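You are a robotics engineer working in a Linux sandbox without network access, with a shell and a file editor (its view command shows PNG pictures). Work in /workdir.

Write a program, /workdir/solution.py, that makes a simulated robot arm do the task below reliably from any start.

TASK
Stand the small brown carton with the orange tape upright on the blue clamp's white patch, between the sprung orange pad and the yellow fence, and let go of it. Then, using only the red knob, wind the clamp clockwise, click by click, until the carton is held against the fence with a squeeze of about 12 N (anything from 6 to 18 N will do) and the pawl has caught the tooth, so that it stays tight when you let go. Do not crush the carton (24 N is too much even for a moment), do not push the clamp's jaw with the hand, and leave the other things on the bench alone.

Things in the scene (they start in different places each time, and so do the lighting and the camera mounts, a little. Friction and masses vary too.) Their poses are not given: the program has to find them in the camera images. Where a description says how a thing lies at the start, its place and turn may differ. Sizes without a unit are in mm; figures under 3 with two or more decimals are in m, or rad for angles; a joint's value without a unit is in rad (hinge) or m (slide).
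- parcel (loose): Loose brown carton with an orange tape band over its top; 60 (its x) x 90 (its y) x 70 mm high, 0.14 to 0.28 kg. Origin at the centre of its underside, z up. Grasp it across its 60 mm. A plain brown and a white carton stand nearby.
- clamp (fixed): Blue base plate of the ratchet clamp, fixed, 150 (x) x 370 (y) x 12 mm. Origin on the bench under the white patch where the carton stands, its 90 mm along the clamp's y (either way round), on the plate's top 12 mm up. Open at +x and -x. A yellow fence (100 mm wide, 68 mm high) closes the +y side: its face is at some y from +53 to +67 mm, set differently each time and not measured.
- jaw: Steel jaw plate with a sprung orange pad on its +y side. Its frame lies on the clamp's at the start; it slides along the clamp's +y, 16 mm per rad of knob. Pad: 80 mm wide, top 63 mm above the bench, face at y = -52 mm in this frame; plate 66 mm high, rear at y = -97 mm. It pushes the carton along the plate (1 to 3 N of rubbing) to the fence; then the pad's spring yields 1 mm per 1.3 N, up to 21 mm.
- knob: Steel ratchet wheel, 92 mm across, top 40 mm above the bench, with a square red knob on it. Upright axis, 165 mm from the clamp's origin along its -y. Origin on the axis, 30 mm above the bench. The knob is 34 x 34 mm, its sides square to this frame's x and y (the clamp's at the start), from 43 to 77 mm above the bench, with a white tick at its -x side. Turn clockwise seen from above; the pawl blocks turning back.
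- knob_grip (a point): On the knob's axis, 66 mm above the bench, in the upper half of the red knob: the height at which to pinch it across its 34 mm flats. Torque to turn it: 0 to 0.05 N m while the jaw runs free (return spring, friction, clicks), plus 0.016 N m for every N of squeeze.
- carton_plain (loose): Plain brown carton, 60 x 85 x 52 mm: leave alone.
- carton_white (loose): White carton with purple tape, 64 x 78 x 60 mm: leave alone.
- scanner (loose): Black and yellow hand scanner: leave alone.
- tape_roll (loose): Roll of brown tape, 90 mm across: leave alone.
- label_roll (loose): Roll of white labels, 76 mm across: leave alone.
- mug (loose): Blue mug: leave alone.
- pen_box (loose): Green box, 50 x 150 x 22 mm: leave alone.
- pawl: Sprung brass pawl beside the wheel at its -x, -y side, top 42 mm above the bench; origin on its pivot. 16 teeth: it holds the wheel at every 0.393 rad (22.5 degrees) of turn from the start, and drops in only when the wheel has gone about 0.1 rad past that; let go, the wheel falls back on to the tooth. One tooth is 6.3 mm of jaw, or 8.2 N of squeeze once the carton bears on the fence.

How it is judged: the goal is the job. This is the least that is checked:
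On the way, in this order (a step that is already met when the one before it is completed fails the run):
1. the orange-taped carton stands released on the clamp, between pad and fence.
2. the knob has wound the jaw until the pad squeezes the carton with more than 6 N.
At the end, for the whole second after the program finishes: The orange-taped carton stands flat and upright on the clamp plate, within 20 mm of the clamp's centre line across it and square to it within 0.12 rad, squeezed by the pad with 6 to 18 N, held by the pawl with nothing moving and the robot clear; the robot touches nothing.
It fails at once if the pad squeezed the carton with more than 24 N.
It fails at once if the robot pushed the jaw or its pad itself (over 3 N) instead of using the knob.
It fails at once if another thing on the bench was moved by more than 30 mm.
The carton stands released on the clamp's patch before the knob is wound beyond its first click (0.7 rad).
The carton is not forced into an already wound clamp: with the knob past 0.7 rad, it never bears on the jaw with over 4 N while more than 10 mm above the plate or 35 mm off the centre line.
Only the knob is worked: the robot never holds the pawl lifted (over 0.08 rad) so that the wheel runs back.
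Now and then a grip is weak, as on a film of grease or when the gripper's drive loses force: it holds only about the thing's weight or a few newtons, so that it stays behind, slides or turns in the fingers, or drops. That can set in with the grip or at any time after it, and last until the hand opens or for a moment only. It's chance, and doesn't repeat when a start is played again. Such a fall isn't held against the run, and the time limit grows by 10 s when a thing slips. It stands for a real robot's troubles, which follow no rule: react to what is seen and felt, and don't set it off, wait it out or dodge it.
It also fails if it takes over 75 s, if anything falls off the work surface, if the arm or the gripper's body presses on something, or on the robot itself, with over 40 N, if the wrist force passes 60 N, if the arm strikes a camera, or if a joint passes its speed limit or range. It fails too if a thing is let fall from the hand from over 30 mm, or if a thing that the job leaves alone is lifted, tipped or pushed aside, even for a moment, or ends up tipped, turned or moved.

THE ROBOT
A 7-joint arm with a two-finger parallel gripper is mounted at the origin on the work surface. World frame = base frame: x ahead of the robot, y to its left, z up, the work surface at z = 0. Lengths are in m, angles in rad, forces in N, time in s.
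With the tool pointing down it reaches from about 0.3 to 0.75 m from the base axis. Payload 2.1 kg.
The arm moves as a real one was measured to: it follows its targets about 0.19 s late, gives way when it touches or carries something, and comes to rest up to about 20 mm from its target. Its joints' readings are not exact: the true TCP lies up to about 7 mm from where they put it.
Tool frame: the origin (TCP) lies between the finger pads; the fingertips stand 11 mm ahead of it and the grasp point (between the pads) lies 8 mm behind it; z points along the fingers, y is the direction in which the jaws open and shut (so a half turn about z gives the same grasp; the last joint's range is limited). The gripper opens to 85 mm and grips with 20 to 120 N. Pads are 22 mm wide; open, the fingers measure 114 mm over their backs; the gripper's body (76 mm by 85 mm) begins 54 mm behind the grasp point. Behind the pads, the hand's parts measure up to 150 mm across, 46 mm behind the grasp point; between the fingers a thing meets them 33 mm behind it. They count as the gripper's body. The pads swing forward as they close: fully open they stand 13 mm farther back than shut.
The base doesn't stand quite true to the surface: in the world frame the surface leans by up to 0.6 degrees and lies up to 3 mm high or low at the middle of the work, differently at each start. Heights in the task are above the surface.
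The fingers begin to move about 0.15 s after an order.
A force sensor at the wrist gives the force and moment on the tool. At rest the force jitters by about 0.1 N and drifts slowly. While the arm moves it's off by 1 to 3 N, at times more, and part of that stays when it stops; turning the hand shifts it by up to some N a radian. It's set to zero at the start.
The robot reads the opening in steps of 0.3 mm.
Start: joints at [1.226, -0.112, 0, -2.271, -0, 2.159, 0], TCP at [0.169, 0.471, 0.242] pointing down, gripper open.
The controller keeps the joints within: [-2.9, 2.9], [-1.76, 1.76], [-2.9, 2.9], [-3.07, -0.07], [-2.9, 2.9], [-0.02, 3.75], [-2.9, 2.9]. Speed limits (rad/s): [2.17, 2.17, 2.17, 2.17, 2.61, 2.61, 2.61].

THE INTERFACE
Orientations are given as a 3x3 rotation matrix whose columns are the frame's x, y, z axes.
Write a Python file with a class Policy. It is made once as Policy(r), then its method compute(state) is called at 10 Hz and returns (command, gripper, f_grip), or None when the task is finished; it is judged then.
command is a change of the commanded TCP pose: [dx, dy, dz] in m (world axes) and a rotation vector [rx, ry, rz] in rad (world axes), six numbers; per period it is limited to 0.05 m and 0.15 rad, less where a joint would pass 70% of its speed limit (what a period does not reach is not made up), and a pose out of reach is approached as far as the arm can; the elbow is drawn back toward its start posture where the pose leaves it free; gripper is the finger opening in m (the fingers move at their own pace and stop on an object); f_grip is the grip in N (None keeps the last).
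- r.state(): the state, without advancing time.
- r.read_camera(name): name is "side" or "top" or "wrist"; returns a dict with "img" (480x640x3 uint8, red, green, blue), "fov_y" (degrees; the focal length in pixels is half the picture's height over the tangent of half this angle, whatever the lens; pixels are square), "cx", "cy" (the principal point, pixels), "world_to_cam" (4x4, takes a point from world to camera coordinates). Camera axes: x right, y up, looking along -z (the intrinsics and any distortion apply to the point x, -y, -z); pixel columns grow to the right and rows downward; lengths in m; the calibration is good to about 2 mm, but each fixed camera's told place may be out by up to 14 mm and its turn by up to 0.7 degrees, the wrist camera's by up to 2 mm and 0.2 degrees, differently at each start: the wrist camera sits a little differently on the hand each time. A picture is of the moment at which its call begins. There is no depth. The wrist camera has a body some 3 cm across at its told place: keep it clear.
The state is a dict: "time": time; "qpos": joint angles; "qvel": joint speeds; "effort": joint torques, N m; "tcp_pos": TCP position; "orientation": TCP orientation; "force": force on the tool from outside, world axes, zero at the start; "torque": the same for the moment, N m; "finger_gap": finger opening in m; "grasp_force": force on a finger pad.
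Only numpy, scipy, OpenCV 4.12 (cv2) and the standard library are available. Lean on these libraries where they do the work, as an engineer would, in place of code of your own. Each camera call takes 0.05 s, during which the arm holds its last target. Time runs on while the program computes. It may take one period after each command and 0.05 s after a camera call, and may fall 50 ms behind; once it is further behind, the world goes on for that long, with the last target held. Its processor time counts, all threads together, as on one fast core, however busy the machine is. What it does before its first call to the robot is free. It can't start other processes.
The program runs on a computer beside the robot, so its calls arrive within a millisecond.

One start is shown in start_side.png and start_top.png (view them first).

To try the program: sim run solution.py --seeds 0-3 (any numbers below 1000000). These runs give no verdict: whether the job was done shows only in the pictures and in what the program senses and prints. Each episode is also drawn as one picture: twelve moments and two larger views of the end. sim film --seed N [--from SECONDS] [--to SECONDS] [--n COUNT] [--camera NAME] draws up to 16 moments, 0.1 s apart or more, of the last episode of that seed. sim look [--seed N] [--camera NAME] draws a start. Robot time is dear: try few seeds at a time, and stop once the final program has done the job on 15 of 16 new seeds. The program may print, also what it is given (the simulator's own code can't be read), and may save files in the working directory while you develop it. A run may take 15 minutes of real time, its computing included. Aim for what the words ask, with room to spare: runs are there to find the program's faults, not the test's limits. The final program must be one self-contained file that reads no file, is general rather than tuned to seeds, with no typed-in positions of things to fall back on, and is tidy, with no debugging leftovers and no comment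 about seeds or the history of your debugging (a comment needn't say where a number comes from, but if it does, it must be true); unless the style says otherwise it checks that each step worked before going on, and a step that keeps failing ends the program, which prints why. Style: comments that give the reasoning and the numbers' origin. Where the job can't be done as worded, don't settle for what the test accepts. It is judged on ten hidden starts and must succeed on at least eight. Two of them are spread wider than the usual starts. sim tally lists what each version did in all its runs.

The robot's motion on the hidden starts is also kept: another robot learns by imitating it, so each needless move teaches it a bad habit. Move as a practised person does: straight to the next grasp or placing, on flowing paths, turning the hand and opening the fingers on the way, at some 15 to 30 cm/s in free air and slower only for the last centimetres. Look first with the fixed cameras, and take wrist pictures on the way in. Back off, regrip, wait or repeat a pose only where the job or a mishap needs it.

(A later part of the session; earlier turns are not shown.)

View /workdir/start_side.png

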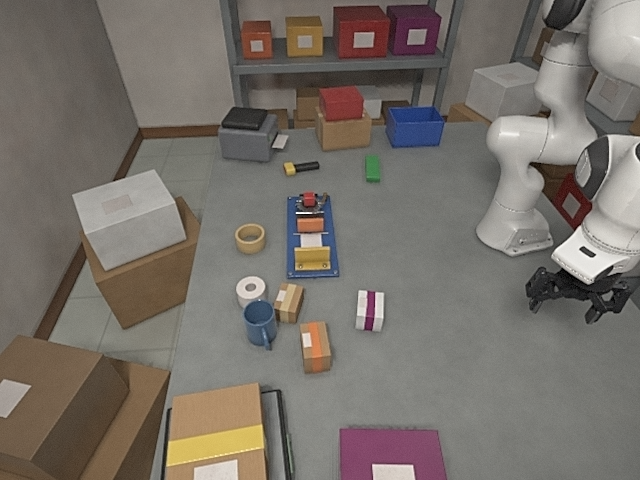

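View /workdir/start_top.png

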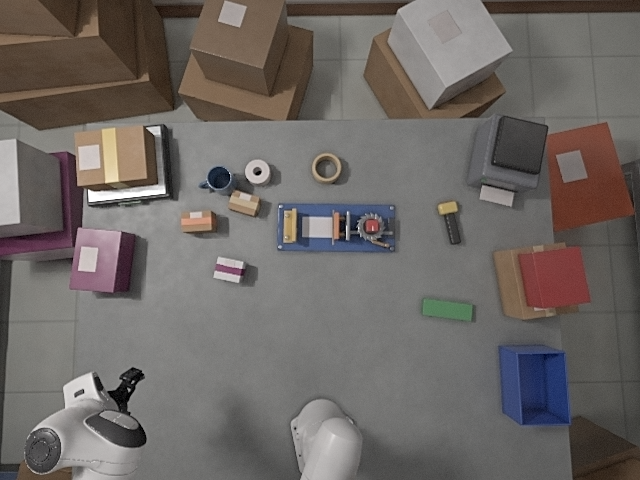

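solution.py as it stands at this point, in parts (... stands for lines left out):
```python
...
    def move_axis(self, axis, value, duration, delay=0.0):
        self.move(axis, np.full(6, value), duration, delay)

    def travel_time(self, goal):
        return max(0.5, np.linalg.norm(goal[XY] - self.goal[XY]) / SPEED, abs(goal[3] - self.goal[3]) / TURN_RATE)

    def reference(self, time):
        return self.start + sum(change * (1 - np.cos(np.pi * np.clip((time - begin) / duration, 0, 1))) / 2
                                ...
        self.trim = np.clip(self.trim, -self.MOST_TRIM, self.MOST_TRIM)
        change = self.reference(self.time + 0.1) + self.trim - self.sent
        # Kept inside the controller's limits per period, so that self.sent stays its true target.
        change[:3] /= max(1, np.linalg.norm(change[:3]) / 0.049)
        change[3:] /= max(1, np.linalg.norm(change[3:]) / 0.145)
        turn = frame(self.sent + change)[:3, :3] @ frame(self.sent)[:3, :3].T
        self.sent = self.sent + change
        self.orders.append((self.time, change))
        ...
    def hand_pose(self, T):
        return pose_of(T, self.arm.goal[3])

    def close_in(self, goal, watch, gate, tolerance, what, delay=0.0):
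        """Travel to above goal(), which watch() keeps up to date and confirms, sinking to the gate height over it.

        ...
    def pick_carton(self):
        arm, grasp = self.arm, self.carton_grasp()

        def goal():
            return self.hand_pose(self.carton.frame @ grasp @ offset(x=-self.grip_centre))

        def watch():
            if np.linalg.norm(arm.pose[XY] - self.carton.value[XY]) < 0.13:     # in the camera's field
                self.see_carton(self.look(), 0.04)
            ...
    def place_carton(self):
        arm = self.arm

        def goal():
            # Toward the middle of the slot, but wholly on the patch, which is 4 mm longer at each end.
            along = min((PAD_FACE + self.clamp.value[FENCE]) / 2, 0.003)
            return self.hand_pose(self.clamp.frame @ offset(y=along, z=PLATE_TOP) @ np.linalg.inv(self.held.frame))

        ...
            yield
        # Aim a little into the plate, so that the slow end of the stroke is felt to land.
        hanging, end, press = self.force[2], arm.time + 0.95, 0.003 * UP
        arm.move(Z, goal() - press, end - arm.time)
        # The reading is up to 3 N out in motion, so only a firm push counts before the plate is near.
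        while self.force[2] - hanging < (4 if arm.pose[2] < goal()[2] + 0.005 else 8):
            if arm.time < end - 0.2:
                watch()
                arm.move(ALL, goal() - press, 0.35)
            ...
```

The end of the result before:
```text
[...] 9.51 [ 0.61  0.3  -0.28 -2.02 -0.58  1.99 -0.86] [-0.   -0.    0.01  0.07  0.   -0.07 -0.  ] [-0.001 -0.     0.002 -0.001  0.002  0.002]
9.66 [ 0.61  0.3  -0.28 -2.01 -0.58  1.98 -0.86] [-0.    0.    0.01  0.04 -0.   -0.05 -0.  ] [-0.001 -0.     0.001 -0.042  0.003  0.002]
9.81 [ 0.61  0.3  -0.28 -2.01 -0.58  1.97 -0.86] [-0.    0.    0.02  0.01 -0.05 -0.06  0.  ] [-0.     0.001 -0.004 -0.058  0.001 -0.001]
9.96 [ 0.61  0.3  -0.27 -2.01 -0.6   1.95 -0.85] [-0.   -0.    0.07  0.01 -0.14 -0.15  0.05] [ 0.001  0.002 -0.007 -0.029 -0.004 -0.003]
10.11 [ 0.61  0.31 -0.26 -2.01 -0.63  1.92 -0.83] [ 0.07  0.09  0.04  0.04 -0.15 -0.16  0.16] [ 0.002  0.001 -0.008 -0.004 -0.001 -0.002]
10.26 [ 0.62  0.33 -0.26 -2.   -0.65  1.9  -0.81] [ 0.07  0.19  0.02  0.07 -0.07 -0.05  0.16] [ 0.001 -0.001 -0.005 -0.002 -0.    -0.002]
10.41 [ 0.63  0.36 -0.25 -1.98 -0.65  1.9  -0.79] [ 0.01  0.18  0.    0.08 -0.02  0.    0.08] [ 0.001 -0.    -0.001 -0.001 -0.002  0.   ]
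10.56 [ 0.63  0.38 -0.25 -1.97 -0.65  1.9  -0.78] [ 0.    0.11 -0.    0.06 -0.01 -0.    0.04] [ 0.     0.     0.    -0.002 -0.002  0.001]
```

```bash
cd /workdir && cp solution.py sol_v9.py && python3 - <<'E'
s=open('solution.py').read()
def rep(a,b,n=1):
    global s
    assert s.count(a)==n,(a,s.count(a))
    s=s.replace(a,b)
rep('''TRIES = 4
''','''MOST_TILT = 0.5                     # of the hand, to level a carton that has swung; its body still clears the fence
TOUCH = 8.0                         # a push this firm is a contact; the reading is up to 3 N out in motion
TRIES = 4
''')
rep('''    def travel_time(self, goal):
        return max(0.5, np.linalg.norm(goal[XY] - self.goal[XY]) / SPEED, abs(goal[3] - self.goal[3]) / TURN_RATE)
''','''    @staticmethod
    def turn(start, end):
        """How much of a turn lies between two poses, on the scale of the 0.15 rad allowed in a period.

        The last joint must also undo the base's swing, and is allowed 70 % of 2.61 rad/s: 0.183 rad.
        """
        swing = wrap(np.arctan2(end[1], end[0]) - np.arctan2(start[1], start[0]))
        return max(np.linalg.norm(end[3:] - start[3:]), abs(end[3] - start[3] - swing) * 0.15 / 0.175)

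    def travel_time(self, goal):
        return max(0.5, np.linalg.norm(goal[XY] - self.goal[XY]) / SPEED, self.turn(self.goal, goal) / TURN_RATE)
''')
rep('''        change[:3] /= max(1, np.linalg.norm(change[:3]) / 0.049)
        change[3:] /= max(1, np.linalg.norm(change[3:]) / 0.145)
''','''        change /= max(1, np.linalg.norm(change[:3]) / 0.049, self.turn(self.sent, self.sent + change) / 0.145)
''')
a=s.index('    def close_in('); b=s.index('    def grip(')
s=s[:a]+'''    def back_off_if_touching(self, free, what):
        """free is the upward force that was read before the move."""
        if self.force[2] - free > TOUCH:
            self.arm.halt()
            self.arm.move_axis(Z, self.arm.pose[2] + 0.04, 0.5)
            yield from self.wait(0.7)
            raise Mishap(f"something is in the way above {what}")

    def close_in(self, goal, watch, gate, tolerance, what, delay=0.0):
        """Travel to goal(gate), the pose this far above a thing that watch() keeps up to date and confirms.

        Returns as soon as the hand is near that pose and lined up (across, along, yaw) to go on down.
        """
        arm, free = self.arm, self.force[2]
        if np.linalg.norm(arm.pose[XY] - goal()[XY]) < 0.01:    # already round the thing: no need to rise
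            gate = np.clip(arm.goal[2] - goal()[2], 0, gate)
        target = goal(gate)
        duration = arm.travel_time(target)
        arrival = arm.time + delay + duration
        arm.move(LEVEL, target, duration, delay)
        sink = min(duration, 0.4 + 8 * abs(arm.goal[2] - target[2])) + 0.3
        arm.move(Z, target, sink, arrival + 0.4 - sink - arm.time)
        confirmed = False
        while arm.time < arrival + 3.0:
            yield
            yield from self.back_off_if_touching(free, what)
            # A picture stretches the period to 0.15 s, and the hand may turn only so far in one.
            turning = arm.turn(arm.reference(arm.time), arm.reference(arm.time + 0.15)) > 0.13
            if turning and arm.time < self.picture_time + 0.3:
                continue
            confirmed = watch()
            target = goal(gate)
            arm.move(ALL, target, max(arrival - arm.time, 0.35))
            across, along, above = apply(offset(yaw=-target[3]), arm.pose[:3] - target[:3])
            if confirmed and above < 0.03 and (np.abs([across, along, arm.pose[3] - target[3]]) < tolerance).all():
                return
        raise Mishap(f"could not {'line up with' if confirmed else 'see'} {what}")

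    def straddle(self, goal, watch, tolerance, what):
        """Lower the open fingers round a thing, feeling for anything in their way."""
        arm, free = self.arm, self.force[2]
        duration = 0.35 + 6 * abs(arm.pose[2] - goal()[2])
        end = arm.time + duration
        arm.move(ALL, goal(), duration)
        while arm.time < end + 1.5:
            yield
            yield from self.back_off_if_touching(free, what)
            if arm.time < end - 0.2:
                watch()
                arm.move(ALL, goal(), 0.35)
            # What is left of the way is covered before the fingers meet.
            elif (arm.pose[2] - arm.goal[2] < 0.005
                  and np.linalg.norm(arm.pose[XY] - arm.goal[XY]) < tolerance * (1 + (arm.time > end + 0.5))):
                return
        raise Mishap(f"the hand did not get down to {what}")

'''+s[b:]
rep('''        def goal():
            return self.hand_pose(self.carton.frame @ grasp @ offset(x=-self.grip_centre))
''','''        def goal(above=0.0):
            return self.hand_pose(self.carton.frame @ grasp @ offset(x=-self.grip_centre, z=above))
''')
rep('''        def goal():
            # Toward the middle of the slot, but wholly on the patch, which is 4 mm longer at each end.
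            along = min((PAD_FACE + self.clamp.value[FENCE]) / 2, 0.003)
            return self.hand_pose(self.clamp.frame @ offset(y=along, z=PLATE_TOP) @ np.linalg.inv(self.held.frame))
''','''        def goal(above=0.0):
            # Toward the middle of the slot, but wholly on the patch, which is 4 mm longer at each end.
            along = min((PAD_FACE + self.clamp.value[FENCE]) / 2, 0.003)
            stand = self.clamp.frame @ offset(y=along, z=PLATE_TOP + above)
            pose = self.hand_pose(stand @ np.linalg.inv(self.held.frame))
            pose[LEAN] /= max(1, np.linalg.norm(pose[LEAN]) / MOST_TILT)
            middle = np.array([0, 0, CARTON_HEIGHT / 2])
            pose[:3] += apply(stand, middle) - apply(frame(pose) @ self.held.frame, middle)
            return pose
''')
rep('''        arm.move(Z, goal() - press, end - arm.time)
        # The reading is up to 3 N out in motion, so only a firm push counts before the plate is near.
        while self.force[2] - hanging < (4 if arm.pose[2] < goal()[2] + 0.005 else 8):
''','''        arm.move(ALL, goal() - press, end - arm.time)
        # Just above the plate, where a touch is expected, a lighter one counts.
        while self.force[2] - hanging < (TOUCH / 2 if arm.pose[2] < goal()[2] + 0.005 else TOUCH):
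''')
rep('''        def goal():
            knob = self.clamp.frame @ offset(y=KNOB_Y, z=KNOB_GRIP_HEIGHT, yaw=-self.clamp.value[KNOB])
            return self.hand_pose(knob @ offset(x=-self.grip_centre))
''','''        def goal(above=0.0):
            knob = self.clamp.frame @ offset(y=KNOB_Y, z=KNOB_GRIP_HEIGHT, yaw=-self.clamp.value[KNOB])
            return self.hand_pose(knob @ offset(x=-self.grip_centre, z=above))
''')
open('solution.py','w').write(s)
E
(cat solution.py rec.py inj.py; echo "DROP,SLIP=9,9") > t.py; sim run t.py --seeds 16; python3 show.py -1 s
```

```text
seed 16: ran (15.98 s, 0.78 s of it while the program computed)
  peaks (forces smoothed over 0.04 s; joint_speed as a share of its limit): {'wrist_N': 15.46, 'joint_speed': 0.6}
  printed:
      [dev] tooth 4 seen N 13.2 felt N 12.2 peak felt 15.5 fence 52.8
    Done: the pawl holds tooth 4, a squeeze of about 12.8 N.
    d/run_1799219697521_9aae.pkl
seed 16 drawn, picture: /workdir/pics/film_18_16.png
1 run
 0.00 pick_carton/close_in    168.8  469.9  240.1 -0.345 |e   0.0   0.0   0.0   0.0 |tr   -0   -0   -0   -0 |F   0.0   0.0   0.0 Tz  0.007 gap 85.5 gf  0.0  c167
 0.23 pick_carton/close_in    168.8  469.9  240.1 -0.345 |e   0.0   0.0   0.0   0.0 |tr    0   -0   -0   -1 |F   0.0   0.1   0.2 Tz -0.004 gap 85.5 gf  0.0  c0
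 0.33 pick_carton/close_in    169.1  469.8  240.0 -0.346 |e  -1.9   1.2  -0.0  11.2 |tr    0   -0   -0   -2 |F  -0.9   1.1   0.4 Tz  0.026 gap 79.7 gf  0.0  c0
 0.43 pick_carton/close_in    174.3  466.3  238.4 -0.382 |e  -4.3   2.6  -0.4  16.8 |tr    1   -0   -0   -3 |F  -2.0   1.7   0.5 Tz  0.013 gap 76.1 gf  0.0  c0
 0.53 pick_carton/close_in    188.3  458.0  233.7 -0.455 |e  -2.8   2.3  -0.4  12.8 |tr    1   -0   -0   -3 |F  -0.5   1.5  -0.5 Tz  0.008 gap 76.1 gf  0.0  c0
 0.63 pick_carton/close_in    207.6  446.4  226.3 -0.548 |e  -0.1   1.2  -0.0  11.1 |tr    1   -0   -0   -3 |F  -1.6  -0.3  -0.4 Tz  0.003 gap 76.1 gf  0.0  c0
 0.73 pick_carton/close_in    239.9  425.6  210.3 -0.711 |e   2.2  -0.6   0.8  12.8 |tr    1   -0   -0   -4 |F  -1.6  -1.0   1.5 Tz -0.004 gap 76.1 gf  0.0  c27
 0.88 pick_carton/close_in    268.2  406.0  191.4 -0.858 |e  -1.2   0.1   3.3  41.8 |tr    1   -0   -0   -4 |F   0.5  -0.5  -0.7 Tz -0.007 gap 76.1 gf  0.0  c19
 1.03 pick_carton/close_in    294.6  390.9  171.8 -0.996 |e  -6.3   1.4   7.1  60.3 |tr    1   -0   -0   -4 |F  -0.3  -2.1   0.5 Tz -0.017 gap 76.1 gf  0.0  c24
 1.18 pick_carton/close_in    322.7  377.6  148.6 -1.112 |e  -9.2  -4.9   6.4  55.5 |tr    1   -0   -0   -5 |F  -0.6  -1.2  -1.3 Tz -0.033 gap 76.1 gf  0.0  c42
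 1.33 pick_carton/close_in    341.0  370.9  125.8 -1.174 |e  -8.1  -9.8   3.7  42.8 |tr    1    3   -0  -12 |F  -0.2  -0.4  -0.9 Tz -0.033 gap 76.1 gf  0.0  c24
 1.48 pick_carton/close_in    345.5  371.2  107.1 -1.194 |e  -3.4  -8.8   1.3  26.0 |tr    2    7    0  -20 |F   0.0   0.1  -0.4 Tz -0.026 gap 76.1 gf  0.0  c19
 1.63 pick_carton/close_in    345.1  373.7   94.8 -1.204 |e  -2.2  -5.6   0.3  15.7 |tr    3    8    1  -23 |F  -0.7  -0.2  -0.4 Tz -0.014 gap 76.1 gf  0.0  c25
 1.78 pick_carton/straddle    344.3  377.3   89.6 -1.210 |e  -1.8  -1.5  -0.6   8.2 |tr    3    8    2  -25 |F  -1.0   0.4  -0.3 Tz -0.025 gap 76.1 gf  0.0  c26
 1.93 pick_carton/straddle    344.2  379.7   89.5 -1.213 |e  -1.1   1.0  -0.5   4.3 |tr    4    7    2  -26 |F  -0.3   0.6  -0.2 Tz -0.016 gap 76.1 gf  0.0  c38
 2.08 pick_carton/straddle    344.7  381.0   89.2 -1.215 |e   0.0   2.3   2.4   1.6 |tr    3    6    2  -26 |F  -0.6   0.2   0.4 Tz -0.019 gap 76.1 gf  0.0  c54
 2.23 pick_carton/straddle    345.7  381.5   85.2 -1.218 |e   1.1   2.8   6.2  -1.5 |tr    3    5    1  -25 |F  -0.5   0.6   0.9 Tz -0.023 gap 76.1 gf  0.0  c0
 2.33 pick_carton/straddle    346.4  381.7   77.2 -1.221 |e   1.8   2.9   8.6  -4.9 |tr    2    4    1  -22 |F  -0.2   1.1   1.9 Tz -0.023 gap 76.1 gf  0.0  c0
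 2.43 pick_carton/straddle    346.6  381.0   66.0 -1.223 |e   1.8   2.2   7.4  -6.7 |tr    2    4    0  -20 |F  -0.9   0.8  -0.3 Tz -0.023 gap 76.1 gf  0.0  c0
 2.53 pick_carton/straddle    345.9  379.7   55.8 -1.223 |e   1.1   0.9   4.1  -6.6 |tr    2    4   -0  -18 |F  -0.6   0.5  -1.0 Tz -0.016 gap 76.1 gf  0.0  c0
 2.63 pick_carton/grip/wait   345.3  379.0   49.8 -1.222 |e   0.5   0.2   0.0  -6.2 |tr    2    4    1  -17 |F  -0.7   0.2  -0.7 Tz -0.012 gap 76.1 gf  0.0  c0
 2.73 pick_carton/grip/wait   345.2  379.2   48.0 -1.222 |e   0.4   0.5  -1.8  -6.1 |tr    1    4    2  -15 |F  -0.8  -0.1  -0.4 Tz -0.014 gap 76.1 gf  0.0  c0
 2.83 pick_carton/grip/wait   345.5  379.9   48.2 -1.222 |e   0.7   1.2  -1.6  -6.3 |tr    1    3    2  -13 |F  -0.6   0.4  -0.3 Tz -0.020 gap 70.3 gf  0.0  c0
 2.93 lift_carton             345.9  380.6   48.6 -1.223 |e   1.1   1.8  -1.1  -6.7 |tr    1    2    3  -11 |F   0.0   0.5  -0.3 Tz  0.024 gap 59.6 gf 22.4  c1
 3.03 lift_carton             345.8  380.5   48.5 -1.224 |e   1.0   1.8  -1.2  -7.5 |tr    0    2    3   -8 |F  -0.6   0.1  -0.5 Tz -0.002 gap 59.6 gf 22.6  c39
 3.18 lift_carton             346.1  380.8   49.2 -1.224 |e   1.3   2.0  -4.4  -8.1 |tr   -0    1    3   -4 |F  -0.5   0.0  -1.3 Tz -0.014 gap 59.6 gf 22.4  c70
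 3.33 lift_carton             347.9  383.6   57.9 -1.224 |e   3.1   4.9 -12.6  -8.1 |tr   -2   -2    4   -1 |F  -1.2   0.4  -2.5 Tz -0.024 gap 59.6 gf 22.4  c13
 3.48 place_carton            346.7  384.8   79.0 -1.224 |e   2.0   6.1 -16.7  -8.1 |tr   -2   -4    4    2 |F  -0.5  -0.5  -1.6 Tz -0.016 gap 59.6 gf 22.4  c45
 3.63 place_carton            344.6  383.7  106.5 -1.219 |e  -0.2   4.9 -14.1  -3.2 |tr   -2   -6    4    2 |F  -1.2  -0.2  -0.8 Tz -0.018 gap 59.6 gf 22.4  c46
 3.78 place_carton            344.2  380.5  128.8 -1.213 |e  -0.9   2.3  -8.0   1.6 |tr   -1   -6    5    1 |F  -1.1   0.1  -0.4 Tz -0.019 gap 59.6 gf 22.4  c43
 3.93 place_carton            347.8  374.4  138.0 -1.204 |e  -1.0   3.2  -1.8 -11.4 |tr   -1   -6    4    2 |F  -1.4   0.2  -0.5 Tz -0.029 gap 59.6 gf 22.4  c39
 4.08 place_carton            355.6  362.4  137.2 -1.164 |e  -1.1   6.0  -2.7 -18.9 |tr   -1   -6    5    2 |F  -1.3   0.6  -1.4 Tz -0.038 gap 59.6 gf 22.4  c20
 4.23 place_carton            363.4  348.7  135.0 -1.124 |e  -0.8   6.2  -4.8 -22.9 |tr   -1   -6    5    2 |F  -1.0   0.3   0.1 Tz -0.045 gap 59.6 gf 22.4  c0
 4.33 place_carton            373.4  331.4  133.8 -1.068 |e   0.2   5.6  -6.1 -20.8 |tr   -1   -6    5    3 |F  -0.7   0.9  -0.7 Tz -0.014 gap 59.6 gf 22.4  c1
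 4.43 place_carton            393.1  296.6  133.8 -0.969 |e   4.0   0.6  -6.0 -16.2 |tr   -1   -6    5    3 |F  -1.5   1.3  -0.7 Tz -0.020 gap 59.6 gf 22.4  c64
 4.58 place_carton            405.8  272.9  134.6 -0.911 |e   4.7  -0.7  -5.2 -29.6 |tr   -1   -6    5    3 |F   0.4  -1.9  -2.2 Tz -0.037 gap 59.6 gf 22.4  c1
 4.68 place_carton            416.2  252.2  135.5 -0.843 |e   2.4   2.5  -4.4 -37.8 |tr   -2   -6    5    3 |F  -1.7  -0.0  -1.4 Tz -0.027 gap 59.6 gf 22.4  c1
 4.78 place_carton            436.1  213.6  136.1 -0.712 |e   2.2   1.3  -3.7 -25.9 |tr   -2   -6    5    3 |F  -0.9   1.5  -0.4 Tz -0.005 gap 59.6 gf 22.4  c17
 4.93 place_carton            449.1  184.7  136.2 -0.639 |e   1.6  -2.2  -3.7 -34.7 |tr   -2   -6    5    4 |F   0.9  -1.9  -2.5 Tz -0.023 gap 59.6 gf 22.4  c0
 5.03 place_carton            458.5  160.1  136.3 -0.565 |e  -2.5  -1.6  -3.6 -40.5 |tr   -2   -6    5    4 |F  -0.1   0.4  -2.5 Tz -0.013 gap 59.6 gf 22.4  c0
 5.13 place_carton            474.3  121.1  138.8 -0.433 |e  -6.0  -4.5  -1.1 -23.3 |tr   -2   -6    5    4 |F  -0.3  -0.3  -0.4 Tz  0.008 gap 59.6 gf 22.4  c41
 5.28 place_carton            489.8   86.3  141.8 -0.336 |e  -8.0  -6.7   1.9 -30.8 |tr   -1   -6    5    4 |F  -0.8  -0.9  -2.5 Tz -0.032 gap 59.6 gf 22.4  c149
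 5.43 place_carton            503.0   60.8  142.9 -0.245 |e -10.2  -4.0   2.7 -30.0 |tr   -1   -5    5    4 |F  -0.8  -0.3  -1.7 Tz -0.012 gap 59.6 gf 22.4  c50
 5.58 place_carton            516.0   39.2  142.8 -0.167 |e -10.7  -2.6   2.0 -28.4 |tr   -1   -5    5    4 |F   0.1  -0.4  -1.2 Tz -0.005 gap 59.6 gf 22.4  c122
 5.73 place_carton            526.2   22.0  141.2 -0.109 |e  -9.8  -3.6   1.7 -26.6 |tr   -0   -4    5    5 |F   0.9  -0.1  -1.1 Tz  0.001 gap 59.6 gf 22.4  c46
 5.88 place_carton            531.4   11.9  137.2 -0.079 |e  -8.4  -6.0   1.6 -21.5 |tr    3    0    4   11 |F   0.6  -0.6  -1.7 Tz  0.017 gap 59.6 gf 22.4  c45
 6.03 place_carton            531.7   11.6  131.7 -0.068 |e  -7.6  -6.0   1.6 -11.4 |tr    6    2    4   13 |F   0.1  -0.6  -1.8 Tz  0.011 gap 59.6 gf 22.4  c93
 6.18 place_carton            533.1   18.9  126.0 -0.059 |e  -5.4   0.9   1.2  -1.3 |tr    8    0    4   13 |F  -0.7   0.1  -1.9 Tz  0.002 gap 59.6 gf 22.4  c153
 6.38 place_carton            534.6   20.9  123.9 -0.056 |e  -3.6   2.7   0.1   1.2 |tr    9   -1    4   12 |F   0.2   0.1  -1.2 Tz -0.005 gap 59.6 gf 22.4  c54
 6.53 place_carton            535.4   19.4  121.1 -0.057 |e  -2.6   1.3   1.8   0.7 |tr   10   -1    4   12 |F  -0.0  -0.1  -1.3 Tz  0.008 gap 59.6 gf 22.4  c81
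 6.68 place_carton            538.0   17.5  113.6 -0.058 |e  -0.0  -0.6   5.6  -0.3 |tr    9   -0    4   12 |F   0.0  -0.2  -1.3 Tz  0.005 gap 59.6 gf 22.4  c50
 6.83 place_carton            540.7   16.8   99.6 -0.058 |e   2.7  -1.1   7.3  -0.4 |tr    7    0    4   12 |F   0.4  -0.7  -1.1 Tz -0.006 gap 59.6 gf 22.4  c45
 6.98 place_carton            541.4   17.2   87.9 -0.057 |e   3.3  -0.6   6.6   0.2 |tr    6    0    3   12 |F   0.4   0.0  -1.3 Tz -0.001 gap 59.6 gf 22.4  c0
 7.08 place_carton            541.3   17.9   76.5 -0.057 |e   3.2   0.1   5.2   0.8 |tr    5   -0    3   12 |F   0.6   0.7  -2.2 Tz -0.004 gap 59.6 gf 22.4  c0
 7.18 place_carton            540.3   18.5   66.0 -0.056 |e   2.3   0.5   2.6   1.5 |tr    5   -0    3   11 |F   0.2   0.2  -2.3 Tz -0.000 gap 59.6 gf 22.4  c2
 7.28 place_carton            540.1   18.9   61.8 -0.056 |e   2.3   0.9   3.5   1.5 |tr    4   -1    3   10 |F   0.6  -0.1  -0.5 Tz -0.006 gap 59.6 gf 22.9  c0
 7.38 place_carton/let_go/wa  540.6   19.0   61.5 -0.057 |e   2.8   0.9   5.6   0.3 |tr    4   -1    3   10 |F  -2.2   0.3   6.8 Tz -0.080 gap 59.6 gf 23.7  c2
 7.48 place_carton/let_go/wa  540.8   19.0   61.5 -0.058 |e   3.1   0.8   5.6  -0.9 |tr    4   -1    3   10 |F  -2.5   0.4   7.2 Tz -0.088 gap 59.6 gf 23.6  c0
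 7.58 place_carton/let_go/wa  541.1   18.8   61.2 -0.059 |e   3.3   0.6   5.4  -2.2 |tr    4   -1    3   10 |F   0.0  -0.3   0.3 Tz -0.000 gap 65.4 gf  0.0  c0
 7.68 place_carton            540.4   18.6   60.0 -0.060 |e   2.6   0.5   4.1  -3.4 |tr    3   -1   -0   13 |F   0.3   0.0  -0.1 Tz  0.005 gap 79.1 gf  0.0  c0
 7.78 take_knob/close_in      539.4   18.9   58.9 -0.061 |e   1.7   0.7   3.0  -4.4 |tr    2   -1   -0   14 |F   0.1  -0.1  -0.1 Tz  0.002 gap 84.9 gf  0.0  c44
 7.93 take_knob/close_in      539.4   19.2   59.0 -0.060 |e   1.6   1.1  -2.0  -3.3 |tr    2   -2    0   15 |F   0.4  -0.1  -0.2 Tz  0.013 gap 84.9 gf  0.0  c36
 8.08 take_knob/close_in      542.7   19.0   67.0 -0.051 |e   5.0   0.8 -14.1   6.5 |tr    1   -2    0   13 |F  -0.3   0.4  -1.6 Tz  0.000 gap 84.9 gf  0.0  c35
 8.23 take_knob/close_in      544.3   14.7   84.3 -0.047 |e   6.9   2.4 -16.3  10.0 |tr    0   -2    1   13 |F   0.4   0.3   0.5 Tz  0.009 gap 84.9 gf  0.0  c40
 8.38 take_knob/close_in      544.6   -5.9   97.7 -0.058 |e   8.9   8.3  -7.2  -1.3 |tr    0   -2    1   13 |F   0.9   0.8   1.8 Tz -0.017 gap 84.9 gf  0.0  c39
 8.53 take_knob/close_in      542.4  -47.5  100.9 -0.062 |e   9.2   7.6  -4.0  -5.0 |tr    0   -2    1   13 |F  -0.3   0.5  -0.1 Tz -0.016 gap 84.9 gf  0.0  c40
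 8.68 take_knob/close_in      535.7  -95.6  101.2 -0.064 |e   5.2   3.3  -3.6  -6.5 |tr    0   -2    1   13 |F   1.5  -0.8  -0.4 Tz -0.008 gap 84.9 gf  0.0  c41
 8.83 take_knob/close_in      527.7 -133.2  101.5 -0.064 |e  -0.4   0.2  -1.7  -6.4 |tr    0   -2    1   14 |F   0.9  -2.1  -0.3 Tz -0.002 gap 72.9 gf  0.0  c35
 8.98 take_knob/straddle      522.7 -150.6  100.7 -0.063 |e  -3.7  -1.9   0.2  -5.2 |tr    2    1    1   15 |F   0.3  -1.8  -0.1 Tz  0.007 gap 61.9 gf  0.0  c32
 9.13 take_knob/straddle      521.3 -151.8   98.4 -0.061 |e  -4.0  -2.6   0.7  -2.7 |tr    4    2    1   16 |F  -0.2  -0.1   0.5 Tz -0.001 gap 61.9 gf  0.0  c42
 9.28 take_knob/straddle      520.5 -147.3   93.9 -0.053 |e  -3.7   2.0   0.8   5.8 |tr    5   -0    1   11 |F   0.5  -0.4  -0.1 Tz -0.001 gap 61.9 gf  0.0  c28
 9.43 take_knob/straddle      519.3 -144.6   88.5 -0.048 |e  -4.5   4.6   2.4  10.9 |tr    7   -2    1    7 |F   0.0   0.9   0.2 Tz  0.002 gap 61.9 gf  0.0  c1
 9.53 take_knob/straddle      518.3 -143.9   81.8 -0.046 |e  -5.3   5.4   4.1  12.7 |tr    9   -4    0    3 |F   0.4   1.1   0.5 Tz -0.006 gap 61.9 gf  0.0  c0
 9.63 take_knob/straddle      518.6 -145.6   73.9 -0.048 |e  -4.9   3.8   4.1  10.9 |tr   10   -4   -0    1 |F   0.3   0.1  -0.4 Tz -0.001 gap 61.9 gf  0.0  c0
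 9.73 take_knob/straddle      519.8 -148.3   67.1 -0.051 |e  -3.8   1.1   2.4   7.9 |tr   11   -4    0   -1 |F  -0.4   0.3  -0.6 Tz  0.001 gap 61.9 gf  0.0  c0
 9.83 take_knob/grip/wait     521.4 -150.4   63.2 -0.053 |e  -2.2  -1.0  -0.5   5.4 |tr   11   -3    1   -2 |F   0.5  -0.5  -0.3 Tz  0.001 gap 61.9 gf  0.0 th -0.004 c0
 9.93 take_knob/grip/wait     523.1 -151.2   62.0 -0.054 |e  -0.5  -1.9  -1.7   4.3 |tr   10   -2    2   -3 |F   0.4  -0.2   0.1 Tz  0.002 gap 61.9 gf  0.0 th -0.003 c0
10.03 take_knob/grip/wait     524.5 -151.0   62.3 -0.054 |e   0.9  -1.6  -1.4   4.4 |tr   10   -2    2   -4 |F   0.4   0.2  -0.2 Tz  0.006 gap 56.1 gf  0.0 th -0.003 c0
10.13 take_knob/grip/wait     525.5 -150.3   62.6 -0.053 |e   1.9  -0.9  -1.1   5.2 |tr    9   -2    2   -6 |F   0.4   0.2  -0.2 Tz  0.010 gap 41.5 gf  0.0 th -0.003 c0
10.23 take_knob               523.6 -149.7   62.9 -0.055 |e   0.0  -0.3  -0.8   4.0 |tr    9   -2    2   -6 |F  -6.4  -1.0   9.5 Tz  0.038 gap 33.0 gf 66.7 th -0.002 c0
10.33 turn_knob               523.6 -149.7   62.9 -0.055 |e   0.0  -0.4  -0.8   3.2 |tr    7   -1    3   -7 |F  -5.7   0.9   5.0 Tz  0.053 gap 33.0 gf 66.0 th -0.001 c0
10.43 turn_knob               523.6 -149.7   62.9 -0.056 |e   0.0  -0.4  -0.8   2.6 |tr    6   -1    5   -8 |F  -5.7   1.4   5.0 Tz  0.060 gap 33.0 gf 66.0 th -0.001 c1
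10.53 turn_knob               523.6 -149.8   62.9 -0.058 |e   0.0  -0.4  -0.8   0.5 |tr    5   -1    6  -13 |F  -5.5   1.6   4.4 Tz  0.078 gap 33.0 gf 65.9 th 0.001 c1
10.63 turn_knob               523.6 -149.8   62.9 -0.078 |e  -0.0  -0.4  -0.8   0.7 |tr    4   -0    6  -18 |F  -4.8   1.1   3.4 Tz  0.079 gap 33.0 gf 65.9 th 0.021 c0
10.73 turn_knob               523.5 -149.7   62.9 -0.121 |e  -0.1  -0.4  -0.8  -1.8 |tr    3   -0    7  -22 |F  -3.9   1.1   2.2 Tz  0.079 gap 33.0 gf 65.7 th 0.064 c0
10.83 turn_knob               523.5 -149.7   62.9 -0.185 |e  -0.1  -0.4  -0.8  -5.6 |tr    3    0    7  -25 |F  -3.5   0.7   2.0 Tz  0.090 gap 33.0 gf 65.4 th 0.128 c0
10.93 turn_knob               523.4 -149.7   62.9 -0.264 |e  -0.2  -0.4  -0.8  -4.7 |tr    2    0    7  -27 |F  -3.0   1.5   1.3 Tz  0.081 gap 33.0 gf 65.2 th 0.207 c1
11.03 turn_knob               523.4 -149.7   62.9 -0.351 |e  -0.2  -0.3  -0.8  -1.6 |tr    2    1    7  -29 |F  -2.6   0.6  -0.4 Tz  0.077 gap 33.0 gf 65.2 th 0.294 c1
11.13 turn_knob               523.3 -149.7   62.9 -0.441 |e  -0.3  -0.3  -0.8  -1.3 |tr    1    1    7  -31 |F  -2.8   1.1  -0.0 Tz  0.075 gap 33.0 gf 65.1 th 0.384 c1
11.23 turn_knob               523.3 -149.6   62.9 -0.531 |e  -0.3  -0.3  -0.8  -2.1 |tr    1    1    8  -32 |F  -2.5   1.5   0.2 Tz  0.072 gap 33.0 gf 65.1 th 0.474 c0
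11.33 turn_knob               523.2 -149.6   62.9 -0.622 |e  -0.3  -0.2  -0.8  -3.1 |tr    0    1    7  -32 |F  -1.1   1.4  -1.6 Tz  0.085 gap 33.0 gf 65.3 th 0.565 c1
11.43 turn_knob               523.2 -149.5   62.9 -0.714 |e  -0.4  -0.2  -0.8  -4.3 |tr    0    1    7  -33 |F  -1.2   0.6  -1.2 Tz  0.080 gap 33.0 gf 65.3 th 0.657 c1
11.53 turn_knob               523.2 -149.5   62.9 -0.805 |e  -0.4  -0.1  -0.8  -5.5 |tr    0    2    7  -33 |F  -0.8   0.8  -0.9 Tz  0.069 gap 33.0 gf 65.3 th 0.748 c1
11.63 turn_knob               523.1 -149.4   62.9 -0.896 |e  -0.5  -0.1  -0.8  -6.5 |tr   -0    2    7  -32 |F  -1.9  -0.3  -1.2 Tz  0.066 gap 33.0 gf 65.3 th 0.839 c0
11.73 turn_knob               523.1 -149.4   62.9 -0.986 |e  -0.5  -0.0  -0.8  -6.9 |tr   -0    2    7  -32 |F  -0.7  -0.4  -1.3 Tz  0.085 gap 33.0 gf 65.3 th 0.929 c1
11.83 turn_knob               523.1 -149.4   62.9 -1.076 |e  -0.5   0.0  -0.8  -6.8 |tr   -0    2    7  -32 |F  -0.8  -0.1  -0.7 Tz  0.086 gap 33.0 gf 65.3 th 1.019 c0
11.93 turn_knob               523.1 -149.3   63.0 -1.165 |e  -0.5   0.1  -0.8  -6.2 |tr   -0    2    7  -33 |F  -0.8   1.3  -1.4 Tz  0.103 gap 33.0 gf 65.2 th 1.108 c2
12.03 turn_knob               523.0 -149.3   63.0 -1.255 |e  -0.6   0.1  -0.7  -5.4 |tr   -0    2    7  -33 |F  -1.4   0.6  -1.9 Tz  0.120 gap 33.0 gf 65.2 th 1.198 c1
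12.13 turn_knob               523.0 -149.2   63.0 -1.342 |e  -0.6   0.2  -0.8  -2.7 |tr   -0    2    7  -34 |F  -0.8  -0.2  -2.5 Tz  0.172 gap 33.0 gf 65.2 th 1.285 c2
12.23 turn_knob               523.0 -149.1   63.0 -1.424 |e  -0.6   0.2  -0.7   0.9 |tr   -1    2    7  -35 |F  -1.0   0.4  -1.5 Tz  0.187 gap 33.0 gf 65.2 th 1.367 c0
12.33 turn_knob               523.0 -149.1   63.0 -1.500 |e  -0.6   0.3  -0.8   2.6 |tr   -1    2    7  -36 |F  -0.8   0.1  -0.8 Tz  0.207 gap 33.0 gf 65.2 th 1.443 c0
12.43 turn_knob               523.0 -149.1   62.9 -1.568 |e  -0.6   0.3  -0.8   3.3 |tr   -1    2    7  -37 |F  -1.4  -0.2  -1.6 Tz  0.227 gap 33.0 gf 65.2 th 1.511 c0
12.53 turn_knob               523.0 -149.0   62.9 -1.628 |e  -0.5   0.3  -0.8   3.5 |tr   -1    2    7  -38 |F  -1.2  -0.6  -0.9 Tz  0.226 gap 33.0 gf 65.3 th 1.571 c1
12.63 turn_knob               523.1 -149.0   62.9 -1.679 |e  -0.5   0.3  -0.8   3.4 |tr   -1    2    6  -38 |F  -1.9   0.3  -1.3 Tz  0.250 gap 33.0 gf 65.3 th 1.622 c1
12.73 turn_knob               523.1 -149.0   62.9 -1.722 |e  -0.5   0.4  -0.8   3.3 |tr   -1    2    6  -38 |F  -1.3   0.4  -0.8 Tz  0.273 gap 33.0 gf 65.2 th 1.665 c0
12.83 turn_knob               523.1 -149.0   62.9 -1.756 |e  -0.5   0.3  -0.8   3.6 |tr   -1    2    6  -38 |F  -1.6   1.5  -0.5 Tz  0.295 gap 33.0 gf 65.2 th 1.699 c0
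12.93 turn_knob               523.1 -149.0   62.9 -1.780 |e  -0.5   0.3  -0.8   4.5 |tr   -2    3    6  -38 |F  -1.1   2.3  -0.7 Tz  0.288 gap 33.0 gf 65.2 th 1.723 c0
13.03 find_knob_again/let_go  523.1 -149.0   62.9 -1.792 |e  -0.5   0.4  -0.8   5.3 |tr   -2    3    6  -37 |F  -1.4   0.6  -0.4 Tz  0.297 gap 33.0 gf 65.2 th 1.735 c0
13.13 find_knob_again/let_go  523.1 -148.9   62.9 -1.798 |e  -0.5   0.4  -0.8  -0.5 |tr   -2    3    6  -35 |F  -1.5   0.0  -0.4 Tz  0.295 gap 33.0 gf 65.3 th 1.741 c0
13.23 find_knob_again/let_go  523.1 -149.0   62.8 -1.803 |e  -0.5   0.4  -0.9  -5.4 |tr   -2    3    6  -32 |F   1.7  -1.2  -0.7 Tz  0.219 gap 39.2 gf  3.0 th 1.746 c1
13.33 rise/wait               523.9 -147.9   63.2 -1.811 |e   0.3   1.5  -0.5 -13.6 |tr   -2    2    7  -25 |F  -1.3   0.5  -0.1 Tz -0.032 gap 53.8 gf  0.0 th 1.753 c58
13.48 rise/wait               524.2 -146.8   63.3 -1.812 |e   0.6   2.5  -0.4 -14.3 |tr   -2    1    7  -21 |F  -0.6   0.8   0.0 Tz -0.023 gap 61.9 gf  0.0 th 1.755 c0
13.58 rise/wait               524.6 -146.7   64.0 -1.810 |e   1.0   2.7   0.3 -12.6 |tr   -3   -0    7  -18 |F  -0.5   0.4  -0.1 Tz -0.028 gap 61.9 gf  0.0 th 1.753 c0
13.68 rise/wait               526.1 -147.9   67.8 -1.806 |e   2.5   1.4  -0.5  -8.2 |tr   -4   -0    7  -17 |F  -1.0   0.8  -0.3 Tz -0.030 gap 61.9 gf  0.0 th 1.749 c0
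13.78 rise/wait               526.6 -149.0   76.3 -1.802 |e   3.0   0.4  -3.7  -4.4 |tr   -5    0    7  -17 |F  -0.7   0.2  -0.4 Tz -0.023 gap 61.9 gf  0.0 th 1.745 c0
13.88 rise/wait               525.5 -148.9   89.7 -1.800 |e   1.9   0.5  -6.0  -2.0 |tr   -5   -0    8  -17 |F  -0.7   0.6   0.1 Tz -0.026 gap 61.9 gf  0.0 th 1.743 c0
13.98                         524.4 -148.3  105.6 -1.799 |e   0.8   1.1  -5.4  -0.9 |tr   -5   -0    8  -17 |F  -1.3   1.0  -0.5 Tz -0.033 gap 61.9 gf  0.0 th 1.742 c0
```

View /workdir/pics/film_18_16.png

```bash
cd /workdir && (cat solution.py rec.py inj.py; echo "DROP,SLIP=0.9,9") > t.py; sim run t.py --seeds 16
```

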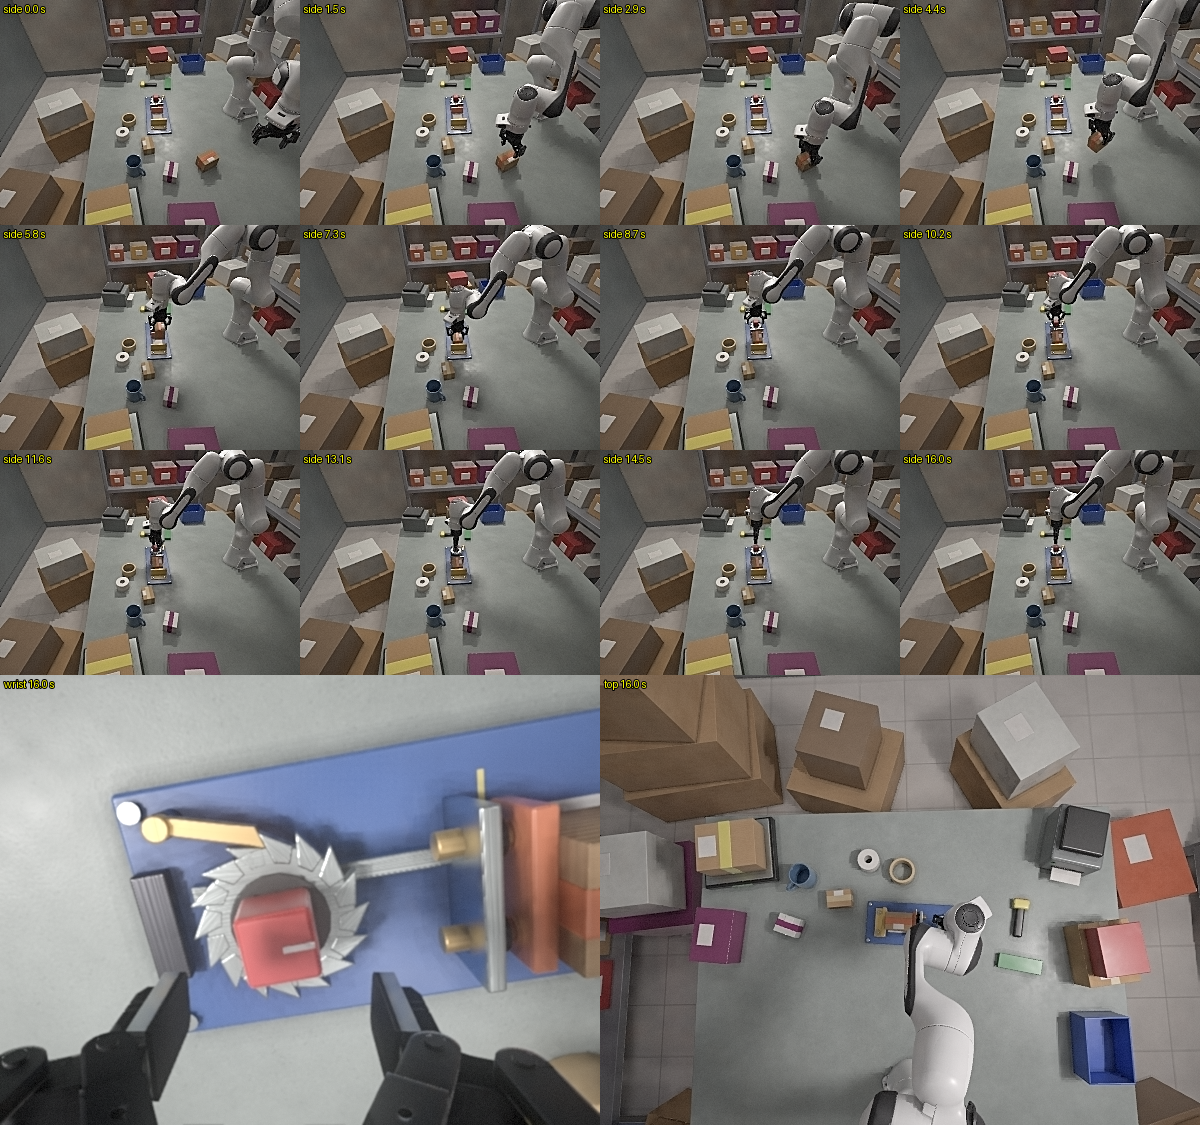

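```text
seed 16: ran (11.63 s, 1.13 s of it while the program computed)
  peaks (forces smoothed over 0.04 s; joint_speed as a share of its limit): {'wrist_N': 4.14, 'joint_speed': 0.6}
  printed:
      [inject] drop 5.5833
    At 6.5 s: the carton slipped out of the fingers
    Stopped at 9.4 s: the carton is nowhere to be seen standing upright
    d/run_1799219757145_ed3f.pkl
seed 16 drawn, picture: /workdir/pics/film_19_16.png
1 run
```

View /workdir/pics/film_19_16.png

```bash
cd /workdir && python3 show.py -1 p 5.3 10
```

View /workdir/m.png

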